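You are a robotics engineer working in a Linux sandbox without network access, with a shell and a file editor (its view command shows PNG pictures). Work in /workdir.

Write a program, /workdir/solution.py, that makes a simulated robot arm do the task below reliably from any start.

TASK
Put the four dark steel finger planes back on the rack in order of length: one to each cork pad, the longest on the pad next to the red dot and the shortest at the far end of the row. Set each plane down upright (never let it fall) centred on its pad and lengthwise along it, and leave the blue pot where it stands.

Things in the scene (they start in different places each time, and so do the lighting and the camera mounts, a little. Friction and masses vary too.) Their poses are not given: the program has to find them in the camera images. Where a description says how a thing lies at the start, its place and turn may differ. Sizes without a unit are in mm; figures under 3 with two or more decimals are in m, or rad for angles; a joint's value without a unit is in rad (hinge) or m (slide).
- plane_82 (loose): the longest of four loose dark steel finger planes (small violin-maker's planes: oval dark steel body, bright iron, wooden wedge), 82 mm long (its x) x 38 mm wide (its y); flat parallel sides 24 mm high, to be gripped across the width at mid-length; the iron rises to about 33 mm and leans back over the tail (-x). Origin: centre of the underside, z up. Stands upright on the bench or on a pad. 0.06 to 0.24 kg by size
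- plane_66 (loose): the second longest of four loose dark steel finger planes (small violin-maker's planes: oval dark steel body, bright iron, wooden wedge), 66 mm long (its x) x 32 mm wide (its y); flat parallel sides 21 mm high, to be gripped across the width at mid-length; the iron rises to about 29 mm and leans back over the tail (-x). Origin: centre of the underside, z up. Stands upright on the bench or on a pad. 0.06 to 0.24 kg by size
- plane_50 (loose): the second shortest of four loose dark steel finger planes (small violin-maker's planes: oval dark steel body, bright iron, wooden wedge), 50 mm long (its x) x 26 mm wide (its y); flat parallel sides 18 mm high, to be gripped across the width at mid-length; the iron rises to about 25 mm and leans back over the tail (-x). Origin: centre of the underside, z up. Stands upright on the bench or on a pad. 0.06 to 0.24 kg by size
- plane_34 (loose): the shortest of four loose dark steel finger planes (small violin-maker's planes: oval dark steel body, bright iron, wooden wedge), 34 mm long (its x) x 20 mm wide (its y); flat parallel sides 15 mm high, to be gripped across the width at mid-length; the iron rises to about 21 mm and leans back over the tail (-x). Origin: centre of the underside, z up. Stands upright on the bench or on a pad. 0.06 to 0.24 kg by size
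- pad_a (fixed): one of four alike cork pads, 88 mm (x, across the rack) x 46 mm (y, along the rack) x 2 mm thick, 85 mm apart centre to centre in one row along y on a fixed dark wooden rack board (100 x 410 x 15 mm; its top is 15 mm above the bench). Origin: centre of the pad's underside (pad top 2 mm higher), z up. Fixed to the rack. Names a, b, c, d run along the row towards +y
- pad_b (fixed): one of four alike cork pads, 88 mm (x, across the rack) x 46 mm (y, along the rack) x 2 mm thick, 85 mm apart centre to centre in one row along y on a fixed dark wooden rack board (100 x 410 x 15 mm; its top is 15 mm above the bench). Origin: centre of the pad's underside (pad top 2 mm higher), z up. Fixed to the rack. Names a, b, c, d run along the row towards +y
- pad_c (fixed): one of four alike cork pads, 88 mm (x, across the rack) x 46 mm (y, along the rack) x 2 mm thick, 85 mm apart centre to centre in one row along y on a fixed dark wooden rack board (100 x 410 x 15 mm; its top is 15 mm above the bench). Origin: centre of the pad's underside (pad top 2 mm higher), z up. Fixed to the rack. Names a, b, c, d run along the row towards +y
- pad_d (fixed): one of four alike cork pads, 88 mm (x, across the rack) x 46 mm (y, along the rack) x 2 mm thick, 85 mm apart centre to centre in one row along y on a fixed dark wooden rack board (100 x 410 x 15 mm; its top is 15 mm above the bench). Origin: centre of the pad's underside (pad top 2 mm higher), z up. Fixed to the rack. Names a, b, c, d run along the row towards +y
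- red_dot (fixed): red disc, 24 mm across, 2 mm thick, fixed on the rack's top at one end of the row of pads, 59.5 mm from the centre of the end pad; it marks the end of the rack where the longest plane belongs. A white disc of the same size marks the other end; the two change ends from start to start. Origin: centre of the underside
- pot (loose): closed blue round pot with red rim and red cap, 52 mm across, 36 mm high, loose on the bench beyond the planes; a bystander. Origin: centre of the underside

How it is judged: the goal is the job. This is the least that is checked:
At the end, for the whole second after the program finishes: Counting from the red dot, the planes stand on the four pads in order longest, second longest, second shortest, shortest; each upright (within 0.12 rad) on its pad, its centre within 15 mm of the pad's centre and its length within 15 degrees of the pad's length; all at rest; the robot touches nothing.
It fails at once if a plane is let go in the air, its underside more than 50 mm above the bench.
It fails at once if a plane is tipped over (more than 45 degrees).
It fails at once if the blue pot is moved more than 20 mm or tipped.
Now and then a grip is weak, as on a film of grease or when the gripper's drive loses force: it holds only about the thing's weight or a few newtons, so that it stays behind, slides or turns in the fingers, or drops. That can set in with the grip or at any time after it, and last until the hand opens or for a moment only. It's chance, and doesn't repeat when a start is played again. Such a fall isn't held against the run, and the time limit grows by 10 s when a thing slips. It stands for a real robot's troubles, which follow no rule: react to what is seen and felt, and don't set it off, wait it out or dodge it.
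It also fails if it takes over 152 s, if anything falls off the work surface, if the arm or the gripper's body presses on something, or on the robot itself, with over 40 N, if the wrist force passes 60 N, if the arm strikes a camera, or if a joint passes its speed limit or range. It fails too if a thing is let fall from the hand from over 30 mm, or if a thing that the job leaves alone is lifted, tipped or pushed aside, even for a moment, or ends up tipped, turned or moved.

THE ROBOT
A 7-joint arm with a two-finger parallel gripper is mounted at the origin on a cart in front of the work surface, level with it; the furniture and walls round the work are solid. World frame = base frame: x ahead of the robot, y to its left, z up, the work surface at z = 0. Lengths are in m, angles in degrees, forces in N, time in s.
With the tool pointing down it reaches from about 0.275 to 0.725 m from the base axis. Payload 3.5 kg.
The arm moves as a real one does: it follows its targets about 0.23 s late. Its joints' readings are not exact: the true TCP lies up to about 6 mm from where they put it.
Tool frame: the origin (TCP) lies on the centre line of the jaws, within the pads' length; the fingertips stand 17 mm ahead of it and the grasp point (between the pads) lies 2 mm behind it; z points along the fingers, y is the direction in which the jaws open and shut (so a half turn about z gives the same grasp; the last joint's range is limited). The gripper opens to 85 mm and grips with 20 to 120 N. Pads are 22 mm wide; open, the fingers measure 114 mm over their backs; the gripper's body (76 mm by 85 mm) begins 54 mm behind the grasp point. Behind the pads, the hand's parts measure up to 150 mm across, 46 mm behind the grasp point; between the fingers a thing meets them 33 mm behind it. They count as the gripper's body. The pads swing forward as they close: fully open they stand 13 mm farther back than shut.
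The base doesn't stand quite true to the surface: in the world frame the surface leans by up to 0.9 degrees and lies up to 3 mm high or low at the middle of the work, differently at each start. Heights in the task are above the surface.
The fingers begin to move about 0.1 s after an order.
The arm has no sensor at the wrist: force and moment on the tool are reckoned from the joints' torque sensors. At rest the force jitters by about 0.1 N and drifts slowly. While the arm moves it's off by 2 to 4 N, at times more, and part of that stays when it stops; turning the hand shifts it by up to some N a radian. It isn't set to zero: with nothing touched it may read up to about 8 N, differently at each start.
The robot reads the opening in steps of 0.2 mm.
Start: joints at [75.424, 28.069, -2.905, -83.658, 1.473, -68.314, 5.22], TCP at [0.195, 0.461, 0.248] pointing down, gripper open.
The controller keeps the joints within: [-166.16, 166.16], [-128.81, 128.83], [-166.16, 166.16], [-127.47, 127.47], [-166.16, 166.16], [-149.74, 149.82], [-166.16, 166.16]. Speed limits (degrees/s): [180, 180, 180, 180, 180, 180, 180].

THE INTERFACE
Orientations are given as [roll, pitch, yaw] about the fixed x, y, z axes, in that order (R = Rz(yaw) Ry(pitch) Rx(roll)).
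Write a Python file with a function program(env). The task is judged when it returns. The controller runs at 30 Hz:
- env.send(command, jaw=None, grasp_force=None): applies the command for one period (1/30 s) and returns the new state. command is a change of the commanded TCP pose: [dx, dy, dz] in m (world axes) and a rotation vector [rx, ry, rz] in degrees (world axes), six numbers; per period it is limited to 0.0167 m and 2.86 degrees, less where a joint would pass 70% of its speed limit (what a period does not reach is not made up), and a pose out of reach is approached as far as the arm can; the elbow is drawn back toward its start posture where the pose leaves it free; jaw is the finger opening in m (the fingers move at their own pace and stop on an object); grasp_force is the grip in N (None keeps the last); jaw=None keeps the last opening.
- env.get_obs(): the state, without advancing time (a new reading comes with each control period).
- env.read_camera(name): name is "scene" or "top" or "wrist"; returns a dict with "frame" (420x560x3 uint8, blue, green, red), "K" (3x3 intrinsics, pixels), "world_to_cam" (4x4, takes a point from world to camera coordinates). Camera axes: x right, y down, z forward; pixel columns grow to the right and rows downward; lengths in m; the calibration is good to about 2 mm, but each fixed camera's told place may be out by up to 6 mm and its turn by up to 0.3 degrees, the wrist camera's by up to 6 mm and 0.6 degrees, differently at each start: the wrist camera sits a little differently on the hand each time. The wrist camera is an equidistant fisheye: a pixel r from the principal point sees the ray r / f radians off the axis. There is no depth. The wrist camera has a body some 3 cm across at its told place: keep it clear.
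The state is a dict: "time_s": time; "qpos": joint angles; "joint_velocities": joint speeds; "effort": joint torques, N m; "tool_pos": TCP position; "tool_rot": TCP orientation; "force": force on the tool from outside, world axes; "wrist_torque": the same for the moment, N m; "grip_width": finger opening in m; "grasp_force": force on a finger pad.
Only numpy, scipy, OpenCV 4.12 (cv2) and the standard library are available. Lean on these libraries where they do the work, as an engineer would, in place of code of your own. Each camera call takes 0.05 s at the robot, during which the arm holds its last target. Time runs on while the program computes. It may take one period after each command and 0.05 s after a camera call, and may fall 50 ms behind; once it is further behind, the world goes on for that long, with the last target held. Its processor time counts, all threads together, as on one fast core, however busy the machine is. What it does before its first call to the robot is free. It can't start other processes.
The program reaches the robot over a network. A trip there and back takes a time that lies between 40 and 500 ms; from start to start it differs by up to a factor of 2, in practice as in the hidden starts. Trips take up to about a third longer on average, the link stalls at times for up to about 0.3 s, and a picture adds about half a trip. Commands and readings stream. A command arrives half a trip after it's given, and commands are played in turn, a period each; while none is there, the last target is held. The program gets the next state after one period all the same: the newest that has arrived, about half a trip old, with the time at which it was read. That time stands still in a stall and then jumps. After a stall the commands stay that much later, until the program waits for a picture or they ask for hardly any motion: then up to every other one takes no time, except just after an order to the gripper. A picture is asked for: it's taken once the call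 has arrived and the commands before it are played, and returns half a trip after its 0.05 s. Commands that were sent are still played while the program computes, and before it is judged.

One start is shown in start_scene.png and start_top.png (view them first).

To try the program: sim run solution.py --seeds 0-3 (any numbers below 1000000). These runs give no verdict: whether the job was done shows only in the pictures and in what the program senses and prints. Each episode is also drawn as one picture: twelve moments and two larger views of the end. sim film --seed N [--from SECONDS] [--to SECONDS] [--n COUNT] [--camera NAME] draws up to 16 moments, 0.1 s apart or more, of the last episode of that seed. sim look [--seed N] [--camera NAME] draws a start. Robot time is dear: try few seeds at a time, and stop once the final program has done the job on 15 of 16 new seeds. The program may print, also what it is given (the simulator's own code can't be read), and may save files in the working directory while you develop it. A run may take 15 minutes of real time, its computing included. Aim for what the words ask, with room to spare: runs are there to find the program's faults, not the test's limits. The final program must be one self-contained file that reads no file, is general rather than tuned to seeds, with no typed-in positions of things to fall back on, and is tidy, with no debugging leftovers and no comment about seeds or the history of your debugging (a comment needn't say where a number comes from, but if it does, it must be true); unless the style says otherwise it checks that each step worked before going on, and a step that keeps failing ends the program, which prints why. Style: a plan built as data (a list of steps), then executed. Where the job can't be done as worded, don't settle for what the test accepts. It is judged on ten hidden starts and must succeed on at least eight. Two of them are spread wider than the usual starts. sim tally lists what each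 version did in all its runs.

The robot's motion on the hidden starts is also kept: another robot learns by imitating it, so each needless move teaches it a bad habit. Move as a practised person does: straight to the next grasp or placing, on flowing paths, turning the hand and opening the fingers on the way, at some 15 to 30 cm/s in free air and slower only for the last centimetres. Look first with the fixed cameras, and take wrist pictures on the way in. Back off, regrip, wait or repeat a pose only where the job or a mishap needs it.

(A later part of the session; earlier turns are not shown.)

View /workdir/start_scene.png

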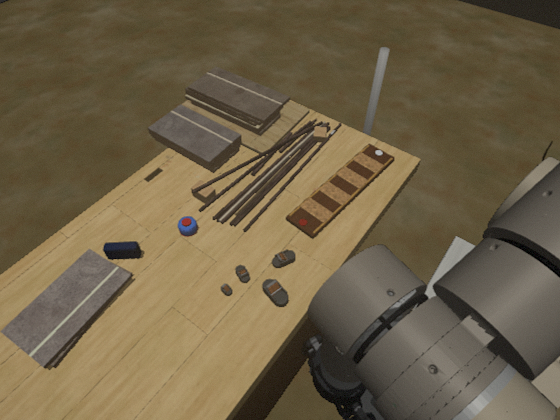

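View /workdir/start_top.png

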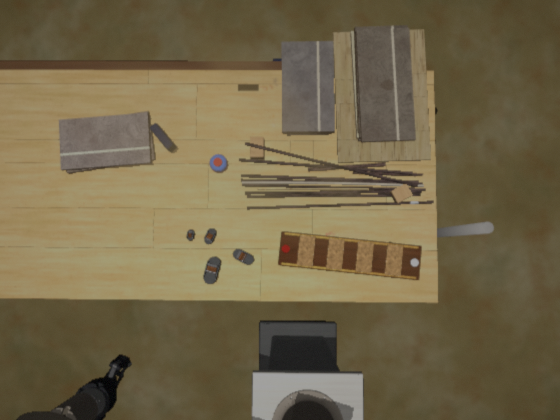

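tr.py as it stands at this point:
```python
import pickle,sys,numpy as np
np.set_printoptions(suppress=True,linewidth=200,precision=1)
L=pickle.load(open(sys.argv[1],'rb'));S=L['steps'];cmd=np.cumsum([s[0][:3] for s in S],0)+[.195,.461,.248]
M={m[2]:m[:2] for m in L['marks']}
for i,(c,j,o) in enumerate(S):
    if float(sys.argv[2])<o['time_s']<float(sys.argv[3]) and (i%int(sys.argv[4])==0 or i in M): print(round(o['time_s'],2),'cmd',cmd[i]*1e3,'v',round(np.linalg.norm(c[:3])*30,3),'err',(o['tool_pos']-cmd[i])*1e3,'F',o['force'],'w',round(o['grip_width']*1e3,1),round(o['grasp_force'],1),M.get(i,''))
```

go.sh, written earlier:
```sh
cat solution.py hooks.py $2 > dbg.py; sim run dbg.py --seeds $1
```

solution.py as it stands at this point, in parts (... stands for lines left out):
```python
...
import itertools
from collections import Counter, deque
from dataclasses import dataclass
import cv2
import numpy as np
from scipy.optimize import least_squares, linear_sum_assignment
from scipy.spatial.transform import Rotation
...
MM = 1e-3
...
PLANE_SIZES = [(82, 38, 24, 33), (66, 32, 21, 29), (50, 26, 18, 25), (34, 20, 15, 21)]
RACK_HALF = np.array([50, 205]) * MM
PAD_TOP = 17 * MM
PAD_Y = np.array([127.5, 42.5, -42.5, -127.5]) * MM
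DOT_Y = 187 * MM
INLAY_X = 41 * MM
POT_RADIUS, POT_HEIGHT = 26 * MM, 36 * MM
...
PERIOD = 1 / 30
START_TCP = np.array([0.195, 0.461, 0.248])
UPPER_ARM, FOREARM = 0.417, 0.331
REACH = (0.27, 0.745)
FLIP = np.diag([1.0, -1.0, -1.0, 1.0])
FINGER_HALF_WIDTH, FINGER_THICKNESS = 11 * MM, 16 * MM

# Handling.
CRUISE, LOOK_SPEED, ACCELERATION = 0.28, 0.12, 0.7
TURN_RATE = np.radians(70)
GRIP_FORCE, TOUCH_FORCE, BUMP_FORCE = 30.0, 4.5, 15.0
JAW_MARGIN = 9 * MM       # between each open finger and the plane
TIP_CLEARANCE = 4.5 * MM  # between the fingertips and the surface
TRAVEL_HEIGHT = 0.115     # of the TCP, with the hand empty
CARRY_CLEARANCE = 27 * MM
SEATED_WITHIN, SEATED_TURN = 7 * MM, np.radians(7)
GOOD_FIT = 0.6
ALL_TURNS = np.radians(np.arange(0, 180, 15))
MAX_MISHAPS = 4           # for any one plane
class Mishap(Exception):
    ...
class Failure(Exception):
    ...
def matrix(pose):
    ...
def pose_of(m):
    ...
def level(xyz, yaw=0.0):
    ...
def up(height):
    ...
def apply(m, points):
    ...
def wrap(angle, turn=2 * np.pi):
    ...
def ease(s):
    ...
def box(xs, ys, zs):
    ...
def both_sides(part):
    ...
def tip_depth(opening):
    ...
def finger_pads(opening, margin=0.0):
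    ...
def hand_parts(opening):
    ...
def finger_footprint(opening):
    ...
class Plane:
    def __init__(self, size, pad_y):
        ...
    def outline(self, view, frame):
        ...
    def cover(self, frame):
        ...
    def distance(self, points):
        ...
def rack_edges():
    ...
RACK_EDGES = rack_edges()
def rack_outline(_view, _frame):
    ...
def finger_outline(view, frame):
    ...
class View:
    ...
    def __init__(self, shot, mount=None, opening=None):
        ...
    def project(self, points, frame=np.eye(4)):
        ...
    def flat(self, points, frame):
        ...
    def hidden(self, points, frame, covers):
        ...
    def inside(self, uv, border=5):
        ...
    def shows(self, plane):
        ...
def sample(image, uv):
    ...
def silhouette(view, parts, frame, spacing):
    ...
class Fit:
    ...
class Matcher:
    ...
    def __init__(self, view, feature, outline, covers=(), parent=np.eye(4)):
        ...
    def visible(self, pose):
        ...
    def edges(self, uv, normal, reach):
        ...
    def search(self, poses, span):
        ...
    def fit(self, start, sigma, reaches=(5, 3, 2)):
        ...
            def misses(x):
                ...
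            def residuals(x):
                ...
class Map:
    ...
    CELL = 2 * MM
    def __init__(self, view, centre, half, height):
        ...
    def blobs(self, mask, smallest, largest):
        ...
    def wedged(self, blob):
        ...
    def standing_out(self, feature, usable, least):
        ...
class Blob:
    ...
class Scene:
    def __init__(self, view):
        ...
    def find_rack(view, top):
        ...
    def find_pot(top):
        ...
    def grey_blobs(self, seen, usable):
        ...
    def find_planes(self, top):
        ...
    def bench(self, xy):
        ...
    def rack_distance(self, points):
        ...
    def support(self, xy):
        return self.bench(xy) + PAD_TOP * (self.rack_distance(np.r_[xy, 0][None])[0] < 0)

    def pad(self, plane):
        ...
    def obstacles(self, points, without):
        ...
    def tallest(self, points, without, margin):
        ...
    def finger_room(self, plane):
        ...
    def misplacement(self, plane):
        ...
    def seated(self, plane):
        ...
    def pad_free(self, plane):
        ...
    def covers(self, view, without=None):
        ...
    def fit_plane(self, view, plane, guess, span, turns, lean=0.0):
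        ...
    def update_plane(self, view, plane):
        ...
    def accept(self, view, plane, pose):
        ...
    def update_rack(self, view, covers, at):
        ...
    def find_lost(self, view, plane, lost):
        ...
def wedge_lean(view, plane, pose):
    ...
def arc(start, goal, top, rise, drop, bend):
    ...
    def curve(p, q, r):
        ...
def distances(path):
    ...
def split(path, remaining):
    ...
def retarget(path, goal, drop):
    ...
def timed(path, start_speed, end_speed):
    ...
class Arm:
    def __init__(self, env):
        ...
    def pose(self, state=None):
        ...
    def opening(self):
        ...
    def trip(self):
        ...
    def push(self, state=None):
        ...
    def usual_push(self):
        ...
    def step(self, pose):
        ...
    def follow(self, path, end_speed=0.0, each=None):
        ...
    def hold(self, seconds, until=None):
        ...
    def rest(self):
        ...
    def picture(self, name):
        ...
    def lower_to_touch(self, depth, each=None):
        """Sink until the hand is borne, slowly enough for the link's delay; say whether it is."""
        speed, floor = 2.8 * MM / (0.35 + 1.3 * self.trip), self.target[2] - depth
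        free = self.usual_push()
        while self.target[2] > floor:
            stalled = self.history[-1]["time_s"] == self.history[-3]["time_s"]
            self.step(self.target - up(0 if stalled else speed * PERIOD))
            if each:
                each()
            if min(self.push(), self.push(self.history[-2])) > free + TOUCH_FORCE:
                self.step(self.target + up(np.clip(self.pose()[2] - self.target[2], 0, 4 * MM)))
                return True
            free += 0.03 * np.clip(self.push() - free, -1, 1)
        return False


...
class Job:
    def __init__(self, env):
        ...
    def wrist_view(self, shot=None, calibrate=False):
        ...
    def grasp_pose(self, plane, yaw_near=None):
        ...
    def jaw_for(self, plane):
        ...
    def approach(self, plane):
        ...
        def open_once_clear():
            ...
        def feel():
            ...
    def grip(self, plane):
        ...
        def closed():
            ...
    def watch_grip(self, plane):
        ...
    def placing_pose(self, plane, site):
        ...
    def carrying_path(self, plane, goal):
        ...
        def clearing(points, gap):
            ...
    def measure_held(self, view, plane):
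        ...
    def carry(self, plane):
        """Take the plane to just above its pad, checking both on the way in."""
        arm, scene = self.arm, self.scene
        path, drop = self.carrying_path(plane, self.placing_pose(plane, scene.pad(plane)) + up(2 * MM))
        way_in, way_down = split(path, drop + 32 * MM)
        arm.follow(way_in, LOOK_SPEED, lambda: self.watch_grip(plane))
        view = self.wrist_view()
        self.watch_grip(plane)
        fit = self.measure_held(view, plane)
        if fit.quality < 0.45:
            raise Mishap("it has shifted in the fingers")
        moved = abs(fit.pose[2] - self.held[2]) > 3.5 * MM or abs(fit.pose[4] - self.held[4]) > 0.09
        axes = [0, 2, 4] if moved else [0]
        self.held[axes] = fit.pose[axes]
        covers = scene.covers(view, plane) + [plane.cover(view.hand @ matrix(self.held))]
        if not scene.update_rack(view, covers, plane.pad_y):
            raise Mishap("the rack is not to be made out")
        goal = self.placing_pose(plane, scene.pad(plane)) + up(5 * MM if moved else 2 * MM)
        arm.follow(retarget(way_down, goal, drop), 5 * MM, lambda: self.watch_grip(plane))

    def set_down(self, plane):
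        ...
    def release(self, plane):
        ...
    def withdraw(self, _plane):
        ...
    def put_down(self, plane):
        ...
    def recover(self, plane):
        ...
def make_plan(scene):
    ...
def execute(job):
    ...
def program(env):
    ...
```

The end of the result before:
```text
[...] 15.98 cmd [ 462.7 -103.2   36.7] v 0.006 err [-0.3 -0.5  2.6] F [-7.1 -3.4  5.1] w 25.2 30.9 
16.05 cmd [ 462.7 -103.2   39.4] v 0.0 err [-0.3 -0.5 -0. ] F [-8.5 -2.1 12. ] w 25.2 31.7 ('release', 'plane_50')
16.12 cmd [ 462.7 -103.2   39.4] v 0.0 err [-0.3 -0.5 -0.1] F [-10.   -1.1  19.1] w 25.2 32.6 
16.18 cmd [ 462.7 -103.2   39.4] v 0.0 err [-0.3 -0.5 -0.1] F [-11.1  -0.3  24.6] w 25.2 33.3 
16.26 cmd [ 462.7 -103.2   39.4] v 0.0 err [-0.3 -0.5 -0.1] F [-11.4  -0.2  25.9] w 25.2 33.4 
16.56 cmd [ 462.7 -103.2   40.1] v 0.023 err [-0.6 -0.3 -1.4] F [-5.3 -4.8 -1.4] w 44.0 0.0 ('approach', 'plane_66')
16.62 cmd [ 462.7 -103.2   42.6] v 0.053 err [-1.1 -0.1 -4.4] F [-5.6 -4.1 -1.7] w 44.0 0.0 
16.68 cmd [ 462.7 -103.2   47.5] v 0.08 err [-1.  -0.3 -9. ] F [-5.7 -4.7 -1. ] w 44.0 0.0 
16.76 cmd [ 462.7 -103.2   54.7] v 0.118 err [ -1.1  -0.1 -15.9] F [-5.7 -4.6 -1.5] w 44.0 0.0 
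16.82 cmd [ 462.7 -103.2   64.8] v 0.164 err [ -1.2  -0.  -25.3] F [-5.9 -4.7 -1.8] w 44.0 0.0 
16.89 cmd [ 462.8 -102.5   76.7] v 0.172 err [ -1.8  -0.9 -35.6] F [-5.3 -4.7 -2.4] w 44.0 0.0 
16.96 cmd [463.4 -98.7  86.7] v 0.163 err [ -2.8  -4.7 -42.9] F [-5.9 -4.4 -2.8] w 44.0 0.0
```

```bash
cd /workdir; python3 - <<'E'
s=open('solution.py').read()
s=s.replace('''        return self.bench(xy) + PAD_TOP * (self.rack_distance(np.r_[xy, 0][None])[0] < 0)
''','''        """Height of what a plane at this place stands on."""
        if self.rack_distance(np.r_[xy, 0][None])[0] > 0:
            return self.bench(xy)
        rack = matrix(self.rack)
        return apply(rack, np.r_[apply(np.linalg.inv(rack), np.r_[xy, 0])[:2], PAD_TOP])[2]
''')
s=s.replace("2.8 * MM / (0.35 + 1.3 * self.trip)","1.4 * MM / (0.3 + self.trip)")
s=s.replace("self.step(self.target + up(np.clip(self.pose()[2] - self.target[2], 0, 4 * MM)))","self.step(self.target + up(np.clip(self.pose()[2] - self.target[2], 0, 4 * MM) + 0.5 * MM))")
s=s.replace("30.0, 4.5, 15.0","30.0, 3.5, 15.0").replace("up(5 * MM if moved else 2 * MM)","up(4 * MM if moved else 0.5 * MM)").replace("scene.pad(plane)) + up(2 * MM))","scene.pad(plane)))")
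open('solution.py','w').write(s)
E
sh go.sh 20,25,15,90
```

```text
seed 20: ran (35.38 s, 0.53 s of it while the program computed)
  peaks (forces smoothed over 0.04 s; joint_speed as a share of its limit): {'wrist_N': 31.21, 'joint_speed': 0.5}
  printed:
    start 0.2 trip 0.05 mount [[-0.6 -0.6  4.6]] read [192.8 458.1 246.1]
       fit plane_34 [543.9 352.8  -7.4   0.    0.   49.3] 0.94
       fit plane_82 [439.3 362.4  -7.8   0.    0.  289.2] 0.98
       fit plane_50 [ 594.6  321.1   -8.     0.     0.  -152.6] 0.96
    3.6 grip plane_34 19.3 held [ -0.3   0.  -24.6   0.    0.1   0. ] err [ 1.8 -1.2  3.  -0.1] dFz 16.3
    4.2 s, carry plane_34: it slipped from the fingers
       fit plane_50 [ 593.8  321.5   -7.5    0.     0.  -152.5] 0.92
       fit plane_34 [542.7 355.   -5.3   0.    0.   50.4] 0.97
    5.6 recovered [542.2 354.8  -7.3   0.    0.   50.4]
       fit plane_34 [542.3 354.6  -6.5   0.    0.   50.5] 0.96
    7.6 grip plane_34 19.1 held [ -0.4   0.  -24.4   0.    0.1  -0. ] err [ 1.  -0.4  2.7 -0. ] dFz 6.5
       held [ -0.9   1.4 -23.4   0.    2.3   1.1] 0.92
       rack True [445.1  -0.2  -2.1  -0.4  -0.6   0.2]
    12.0 touch-pred -3.0 steps 41
    12.4 released [ 0.   0.8 -2.1 -0.4] peak dFz 17.6
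       fit plane_50 [ 592.1  322.9   -9.1    0.     0.  -151.5] 0.99
       fit plane_66 [514.6 265.   -9.9   0.    0.  128.8] 0.97
    16.0 grip plane_50 25.4 held [  -0.8    0.   -25.4    0.    -0.2 -180. ] err [ 2.5 -3.2  4.1 -0.1] dFz 17.3
       held [  -0.1    1.7  -24.9    0.     2.8 -179.6] 0.96
       rack True [443.7   1.2  -5.1  -0.2  -0.7   0.2]
    19.5 touch-pred -1.6 steps 30
    19.9 released [  -0.9    1.7   -2.6 -180.1] peak dFz 17.6
       fit plane_66 [519.3 270.   -9.5   0.    0.  130.1] 0.96
    22.9 grip plane_66 31.4 held [ -0.7   0.  -24.2   0.   -0.1 180. ] err [2.6 1.3 3.3 0. ] dFz 28.2
       held [ -2.1   2.  -25.2   0.    0.3 180.6] 0.94
       rack True [443.9   2.8  -5.8  -0.1  -0.8   0.2]
    25.8 touch-pred -0.6 steps 23
    26.2 released [ -0.4   1.4  -2.  180.9] peak dFz 20.1
       fit plane_82 [442.6 368.3 -10.3   0.    0.  290.1] 0.96
    29.4 grip plane_82 37.5 held [ -0.3   0.  -23.6   0.   -0.    0. ] err [ 3.5  1.   3.4 -0. ] dFz 24.7
       held [  0.3   1.7 -24.4   0.    0.1   0.4] 0.85
       rack True [443.5   3.5  -7.   -0.2  -0.6   0.2]
    32.2 touch-pred 0.0 steps 19
    32.6 released [-0.2  1.3 -1.   0.1] peak dFz 21.4
       rack True [443.6   2.7  -5.5  -0.2  -0.9   0.2]
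       fit plane_82 [442.6 133.4   6.8   0.    0.    0.8] 0.92
       fit plane_66 [443.7  47.6   8.8   0.    0.  180.6] 0.92
       fit plane_50 [ 442.3  -39.8    6.4    0.     0.  -181.6] 0.99
       fit plane_34 [ 444.7 -124.2   12.2    0.     0.     0.5] 0.87
    33.9 final [array([2.2, 0.6]), array([2.8, 0.4]), array([2.2, 1.8]), array([0.9, 0.3])] [[-0.6 -0.6  4.6]
     [ 2.5 -2.1 11. ]
     [ 2.5 -2.3 10.8]]
    Done: the four planes stand on their pads in order.
    data/r893677.pkl
seed 25: ran (35.18 s, 0.34 s of it while the program computed)
  peaks (forces smoothed over 0.04 s; joint_speed as a share of its limit): {'wrist_N': 22.69, 'joint_speed': 0.42}
  printed:
    start 0.3 trip 0.08 mount [[-3.4  3.3  3.1]] read [193.4 461.2 248. ]
       fit plane_34 [397.3 327.1  -3.1   0.    0.  290.3] 1.0
       fit plane_82 [602.5 297.9  -7.5   0.    0.  350.3] 0.96
       fit plane_66 [472.  322.7  -3.4   0.    0.  250.7] 0.95
       fit plane_50 [535.9 392.2  -5.7   0.    0.  132.8] 1.0
    3.3 grip plane_34 19.3 held [   0.1    0.   -23.9    0.     0.  -180. ] err [ 0.1 -0.1  2.3 -0. ] dFz 14.7
       held [  -1.2    1.2  -22.8    0.     1.5 -179. ] 1.0
       rack True [442.8   2.5   3.8   0.2  -0.5 356.3]
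    8.7 touch-pred -5.6 steps 76
    9.4 released [   0.2    0.3   -3.5 -178.7] peak dFz 13.3
       fit plane_50 [534.  393.3  -3.3   0.    0.  134. ] 0.99
    13.2 grip plane_50 25.2 held [  -0.5    0.   -23.4    0.    -0.1 -180. ] err [ 0.5 -0.2  2.  -0.1] dFz 20.8
       held [   0.1    0.7  -21.     0.    -0.6 -179.3] 1.0
       rack True [442.9   3.4   2.9   0.2  -0.6 356.3]
    18.0 touch-pred -5.3 steps 63
    18.4 released [   0.5    0.    -2.  -179.5] peak dFz 19.6
       fit plane_66 [471.2 323.6  -0.2   0.    0.  251. ] 1.0
    21.7 grip plane_66 31.4 held [  -0.3    0.   -22.6    0.    -0.1 -180. ] err [ 0.5  0.1  1.7 -0.1] dFz 3.5
       held [  -1.3    0.4  -20.6    0.     0.4 -179.4] 0.94
       rack True [442.7   4.2   1.9   0.2  -0.4 356.3]
    25.4 touch-pred -3.3 steps 46
    25.9 released [  -0.6    0.1   -1.6 -179.4] peak dFz 5.7
       fit plane_82 [598.7 299.8  -2.    0.    0.  349.9] 1.0
    28.9 grip plane_82 37.4 held [ -0.5   0.  -22.1   0.    0.1  -0. ] err [ 0.4 -0.2  1.9 -0.1] dFz 0.8
       held [ -1.    0.3 -21.1   0.    0.8   0.8] 0.94
       rack True [442.5   4.2   0.8   0.1  -0.4 356.5]
    31.8 touch-pred -1.7 steps 35
    32.4 released [-0.6 -0.5 -0.4  0.7] peak dFz 20.1
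       rack True [443.4   4.6   2.4   0.2  -0.7 356.3]
       fit plane_82 [450.7 132.1  16.8   0.    0.   -2.8] 0.85
       fit plane_66 [ 446.2   47.4   17.7    0.     0.  -183.6] 0.96
       fit plane_50 [ 441.2  -38.9   14.7    0.     0.  -184.6] 0.99
       fit plane_34 [ 435.8 -125.9   13.4    0.     0.  -186.1] 0.89
    33.7 final [array([0.7, 0.9]), array([1. , 0.1]), array([2.4, 0.9]), array([3. , 2.4])] [[-3.4  3.3  3.1]
     [-3.2  3.3  3.4]
     [-3.4  3.5  3.1]]
    Done: the four planes stand on their pads in order.
    data/r166299.pkl
seed 15: ran (28.15 s, 0.65 s of it while the program computed)
  peaks (forces smoothed over 0.04 s; joint_speed as a share of its limit): {'wrist_N': 16.6, 'joint_speed': 0.33}
  printed:
    start 0.3 trip 0.05 mount [] read [193.4 460.3 244.1]
       fit plane_34 [503.6 367.4 -19.1   0.    0.  103.8] 0.85
    2.1 s, approach plane_34: it is not where it was seen
       fit plane_82 [506.9 494.4   4.7   0.    0.  317.7] 0.92
       fit plane_50 [393.5 270.3  -1.4   0.    0.    1. ] 0.75
       fit plane_50 [393.5 270.3  -1.4   0.    0.    1.1] 0.75
       fit plane_34 [499.2 375.5  -0.7   0.    0.  282.4] 0.95
    3.3 recovered [498.1 376.7   2.4   0.    0.  282.4]
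       fit plane_34 [503.3 368.7 -18.9   0.    0.  284.2] 0.75
    4.3 s, approach plane_34: it is not where it was seen
       fit plane_82 [506.5 494.7   5.3   0.    0.  317.8] 0.96
       fit plane_34 [498.3 376.4   0.5   0.    0.  282.3] 0.95
    5.5 recovered [497.8 377.2   2.6   0.    0.  282.3]
       fit plane_34 [501.6 371.5 -12.6   0.    0.  282. ] 0.89
    6.5 s, approach plane_34: it is not where it was seen
       fit plane_82 [506.5 494.6   5.1   0.    0.  317.9] 0.97
       fit plane_34 [498.  376.6   0.8   0.    0.  283. ] 0.93
    7.8 recovered [497.6 377.2   2.6   0.    0.  283. ]
       fit plane_34 [500.7 373.4  -7.6   0.    0.  281.1] 0.92
    10.0 grip plane_34 19.1 held [   0.2    0.   -22.7    0.    -0.  -180. ] err [-0.1 -0.2  1.1 -0.1] dFz 10.9
       held [   0.     7.2  -22.4    0.    -7.7 -180. ] 0.53
       rack True [486.5  93.7   3.2  -0.4  -0.6 350.2]
    16.8 s, set_down plane_34: the pad was not felt
    Stopped: plane_34 could not be set down.
    data/r090154.pkl
seed 90: ran (42.57 s, 0.42 s of it while the program computed)
  peaks (forces smoothed over 0.04 s; joint_speed as a share of its limit): {'wrist_N': 26.27, 'joint_speed': 0.35}
  printed:
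    start 0.3 trip 0.07 mount [[-2.1 -0.5  0.1]] read [192.8 458.2 246.1]
       fit plane_82 [ 443.3  264.4   -2.9    0.     0.  -143.1] 1.0
       fit plane_50 [438.7 506.7  -5.9   0.    0.  302.8] 1.0
       fit plane_34 [ 522.6  350.2   -1.8    0.     0.  -159.4] 1.0
    3.5 grip plane_82 37.4 held [  -0.5    0.   -22.     0.    -0.1 -180. ] err [ 0.5  0.1  1.7 -0. ] dFz 9.9
       held [  -1.6    0.4  -22.2    0.     0.6 -179.4] 1.0
       rack True [ 484.4 -108.5    2.2    0.3    1.4  178.9]
    7.4 touch-pred -2.4 steps 33
    7.8 released [  -0.4   -0.4   -2.2 -179.4] peak dFz 13.1
       fit plane_66 [557.  455.8  -1.    0.    0.  261.3] 0.99
    12.4 grip plane_66 31.4 held [   0.     0.   -22.9    0.    -0.1 -180. ] err [ 0.3 -0.1  2.  -0.1] dFz -0.4
       held [  -1.1    0.3  -21.9    0.     1.3 -179.5] 0.98
       rack True [ 484.9 -107.9    2.     0.2    1.5  178.9]
    17.9 touch-pred -5.6 steps 66
    18.3 released [  -0.8   -0.4   -2.1 -179.2] peak dFz 11.5
       fit plane_50 [438.9 502.7  -6.5   0.    0.  302.6] 0.99
    22.9 grip plane_50 25.2 held [ -0.2   0.  -22.3   0.    0.   -0. ] err [ 0.1 -0.1  0.9 -0. ] dFz 7.9
       held [ -0.1   0.4 -21.2   0.   -2.2   1. ] 1.0
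       rack True [ 484.9 -107.2    1.7    0.2    1.5  178.8]
    27.5 touch-pred -2.9 steps 44
    28.0 released [-0.1 -0.2 -1.6  0.4] peak dFz 16.7
       fit plane_34 [ 520.5  349.7   -5.5    0.     0.  -157.2] 0.99
    31.5 grip plane_34 19.1 held [  0.4   0.  -22.8   0.   -0.  180. ] err [-0.2 -0.7  1.2  0. ] dFz 15.5
    32.1 s, carry plane_34: it slipped from the fingers
       fit plane_34 [ 520.9  348.6   -5.2    0.     0.  -155.9] 1.0
    33.9 recovered [ 521.8  348.5   -2.1    0.     0.  -155.9]
       fit plane_34 [ 520.8  348.3   -4.6    0.     0.  -155.6] 1.0
    35.7 grip plane_34 19.1 held [ -0.2   0.  -23.4   0.   -0.1 180. ] err [ 0.4 -0.4  1.8  0. ] dFz -1.7
       held [ -2.2   0.5 -24.8   0.    3.  180.4] 0.88
       rack True [ 485.1 -106.5    1.2    0.1    1.5  178.9]
    39.3 touch-pred -2.2 steps 41
    39.8 released [  0.    0.   -2.5 180.1] peak dFz 16.5
       rack True [ 485.8 -107.2    2.     0.2    1.8  178.9]
       fit plane_82 [ 482.9 -237.    15.5    0.     0.  -182. ] 0.94
       fit plane_66 [ 484.2 -151.2   14.7    0.     0.  -181.9] 0.96
       fit plane_50 [486.6 -64.6  15.3   0.    0.   -1.7] 0.98
       fit plane_34 [488.3  21.9  14.1   0.    0.  179. ] 1.0
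    41.1 final [array([1.6, 0.9]), array([1.2, 0.8]), array([1.5, 0.6]), array([1.8, 0.2])] [[-2.1 -0.5  0.1]
     [-2.  -0.5  0.1]
     [-2.  -0.5  0. ]]
    Done: the four planes stand on their pads in order.
    data/r375067.pkl
seed 15 drawn, picture: /workdir/pics/film_8_15.png
seed 20 drawn, picture: /workdir/pics/film_8_20.png
seed 25 drawn, picture: /workdir/pics/film_8_25.png
seed 90 drawn, picture: /workdir/pics/film_8_90.png
4 run
```

```bash
cd /workdir; cat > pv.py <<'E'
import pickle,sys,cv2,numpy as np
from solution import View
o=[]
for a in sys.argv[1:]:
    f,i=a.split(':');p=pickle.load(open(f'data/{f}.pkl','rb'))['pics'][int(i)];v=View(p['c'])
    g=lambda a,lo,hi:cv2.cvtColor(((a-lo)/(hi-lo)*255).clip(0,255).astype('u1'),8)
    o.append(np.hstack([p['c']['frame'],g(v.steel,-.8,.2)]))
cv2.imwrite('z.png',np.vstack([np.hstack(o[i:i+2]) for i in range(0,len(o),2)]))
E
python3 pv.py r090154:1 r090154:2 r090154:8 r090154:9 r893677:1 r893677:2 r893677:4 r893677:7;  python3 tr.py data/r893677.pkl 27 30.2 2
```

View /workdir/z.png

```text
27.08 cmd [443.6 149.4 115. ] v 0.277 err [  1.8 -72.4 -11.4] F [11.6 -5.6  1.4] w 55.9 0.0 
27.15 cmd [443.3 167.1 115. ] v 0.263 err [  2.1 -76.3  -6.7] F [11.  -4.   0.3] w 55.9 0.0 
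27.22 cmd [442.9 184.1 115. ] v 0.253 err [  2.3 -82.2  -3.4] F [10.7 -3.8  0.5] w 55.9 0.0 
27.28 cmd [442.6 200.7 115. ] v 0.248 err [  2.5 -86.3  -0.3] F [11.1 -5.9  2. ] w 55.9 0.0 
27.35 cmd [442.3 217.2 115. ] v 0.247 err [  2.5 -87.4   1.1] F [11.7 -5.6 -0.2] w 55.9 0.0 
27.42 cmd [442.  233.7 115. ] v 0.249 err [  2.6 -87.5   1.8] F [11.5 -6.   1.7] w 55.9 0.0 
27.47 cmd [441.6 250.7 115. ] v 0.256 err [  2.7 -91.8   1.9] F [12.1 -6.3  1.2] w 55.9 0.0 
27.55 cmd [441.3 268.3 114.9] v 0.268 err [  2.5 -88.6   2.1] F [11.7 -6.5  0.5] w 55.9 0.0 
27.62 cmd [441.  286.6 113.9] v 0.275 err [  2.4 -90.3   3.2] F [11.6 -7.   0.7] w 55.9 0.0 
27.68 cmd [440.6 303.9 111.3] v 0.261 err [  2.4 -93.1   5.8] F [11.5 -7.5  0.6] w 55.9 0.0 
27.74 cmd [440.3 319.2 107.1] v 0.231 err [  2.3 -91.7  10. ] F [11.3 -7.7 -0.3] w 55.9 0.0 
27.82 cmd [440.1 332.1 101.5] v 0.205 err [  2.2 -85.4  15.5] F [11.7 -8.   1. ] w 55.9 0.0 
27.88 cmd [439.9 342.9  94.1] v 0.197 err [  2.1 -78.5  22.3] F [12.5 -9.6  0.3] w 55.9 0.0 
27.95 cmd [439.7 350.5  86.3] v 0.154 err [  2.  -68.5  28.8] F [11.7 -9.6  1.1] w 55.9 0.0 
28.23 cmd [439.8 355.5  78.9] v 0.135 err [  0.5 -18.4  16.9] F [12.5 -8.3  1.2] w 55.9 0.0 
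28.29 cmd [440.6 361.   69.3] v 0.178 err [ -2.1 -17.5  20.8] F [ 12.  -10.    1.1] w 55.9 0.0 
28.36 cmd [442.  365.9  57.4] v 0.19 err [ -3.6 -18.5  29.6] F [ 13.  -11.1   2.5] w 55.9 0.0 
28.42 cmd [442.6 367.7  46.3] v 0.167 err [ -3.5 -17.4  38.3] F [ 12.3 -10.7   2.4] w 55.9 0.0 
28.49 cmd [442.7 367.7  35.9] v 0.146 err [ -2.4 -12.5  43.1] F [12.  -9.8  2.6] w 55.9 0.0 
28.56 cmd [442.7 367.7  28. ] v 0.109 err [-1.5 -7.9 42.5] F [11.4 -8.9  1.7] w 55.9 0.0 
28.62 cmd [442.7 367.7  22.1] v 0.082 err [-1.7 -4.2 39.1] F [10.7 -9.8  1.4] w 55.9 0.0 
28.69 cmd [442.7 367.7  17.7] v 0.061 err [-2.2 -1.6 31.2] F [10.4 -9.1  1.1] w 55.9 0.0 
28.76 cmd [442.7 367.7  14.4] v 0.046 err [-1.1 -0.5 25.4] F [  9.9 -10.1   1.6] w 55.9 0.0 
28.82 cmd [442.7 367.7  12.1] v 0.027 err [-0.4 -0.3 21.2] F [10.9 -9.3  2.1] w 55.9 0.0 
28.89 cmd [442.7 367.7  11. ] v 0.018 err [-0.3 -0.5 15.2] F [ 11.4 -10.    2.3] w 55.9 0.0 
28.91 cmd [442.7 367.7  11. ] v 0.0 err [-0.3 -0.6 13.8] F [11.3 -9.8  1.6] w 55.9 0.0 ('grip', 'plane_82')
28.95 cmd [442.7 367.7  11. ] v 0.0 err [-0.3 -0.6 10.8] F [10.8 -9.3  1.8] w 55.9 0.0 
29.02 cmd [442.7 367.7  11. ] v 0.0 err [-0.3 -0.6  7. ] F [ 9.8 -9.4  1.9] w 55.9 0.0 
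29.09 cmd [442.7 367.7  11. ] v 0.0 err [-0.2 -0.5  4.1] F [11.2 -8.6  1.4] w 55.9 0.0 
29.16 cmd [442.7 367.7  11. ] v 0.0 err [-0.2 -0.4  2.6] F [10.7 -8.8  1.3] w 52.5 0.0 
29.23 cmd [442.7 367.7  11. ] v 0.0 err [1.7 0.4 2.9] F [13.2 -9.9  7.1] w 42.8 3.0 
29.29 cmd [442.7 367.7  11. ] v 0.0 err [3.5 1.  3.4] F [ 9.2 -6.9 26.2] w 37.5 38.0 
29.36 cmd [442.7 367.7  11. ] v 0.0 err [3.5 1.  3.4] F [10.4 -8.6 27.7] w 37.5 38.7 
29.38 cmd [442.7 367.7  11.7] v 0.022 err [3.5 1.  2.7] F [ 9.6 -8.4 26.9] w 37.5 38.6 ('carry', 'plane_82')
29.38 cmd [442.7 367.7  12.5] v 0.022 err [3.5 1.  1.9] F [ 9.6 -8.4 26.9] w 37.5 38.6 
29.38 cmd [442.7 367.7  16.3] v 0.064 err [ 3.5  1.  -1.9] F [ 9.6 -8.4 26.9] w 37.5 38.6 
29.55 cmd [442.7 367.7  22.1] v 0.095 err [ 3.5  1.1 -7.7] F [ 9.4 -9.  29.7] w 37.5 39.0 
29.62 cmd [442.7 366.7  30.4] v 0.137 err [  3.5   2.1 -16. ] F [ 9.3 -9.1 29.7] w 37.5 39.0 
29.68 cmd [442.7 363.   41.1] v 0.181 err [  3.5   5.7 -26.7] F [ 9.5 -9.1 29.4] w 37.5 38.9 
29.75 cmd [442.7 355.7  50.5] v 0.181 err [  3.5  13.1 -36.1] F [11.3 -8.7 23.8] w 37.5 37.9 
29.82 cmd [442.7 345.   57. ] v 0.193 err [  3.3  23.7 -42.5] F [16.6 -7.5  5.8] w 37.5 30.7 
29.89 cmd [442.8 331.3  60.6] v 0.22 err [  0.3  35.9 -45.6] F [ 10.  -10.4  -2.5] w 37.5 30.3 
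29.96 cmd [442.9 316.   61.5] v 0.224 err [ -2.3  50.  -43.3] F [ 9.3 -9.7 -2.5] w 37.5 30.3 
30.02 cmd [442.9 302.2  61.5] v 0.202 err [ -2.   63.1 -35.8] F [ 9.9 -8.4 -3.3] w 37.5 30.3 
30.09 cmd [443.  289.4  61.5] v 0.19 err [ -0.9  73.6 -26.2] F [  8.4 -10.4  -2.8] w 37.5 30.3 
30.13 cmd [443.  277.1  61.5] v 0.182 err [ -0.3  83.  -20.1] F [11.2 -9.4 -1.3] w 37.5 30.3 
30.13 cmd [443.1 265.2  61.5] v 0.178 err [ -0.3  95.  -20.1] F [11.2 -9.4 -1.3] w 37.5 30.3 
30.13 cmd [443.1 253.4  61.5] v 0.177 err [ -0.4 106.8 -20.1] F [11.2 -9.4 -1.3] w 37.5 30.3
```

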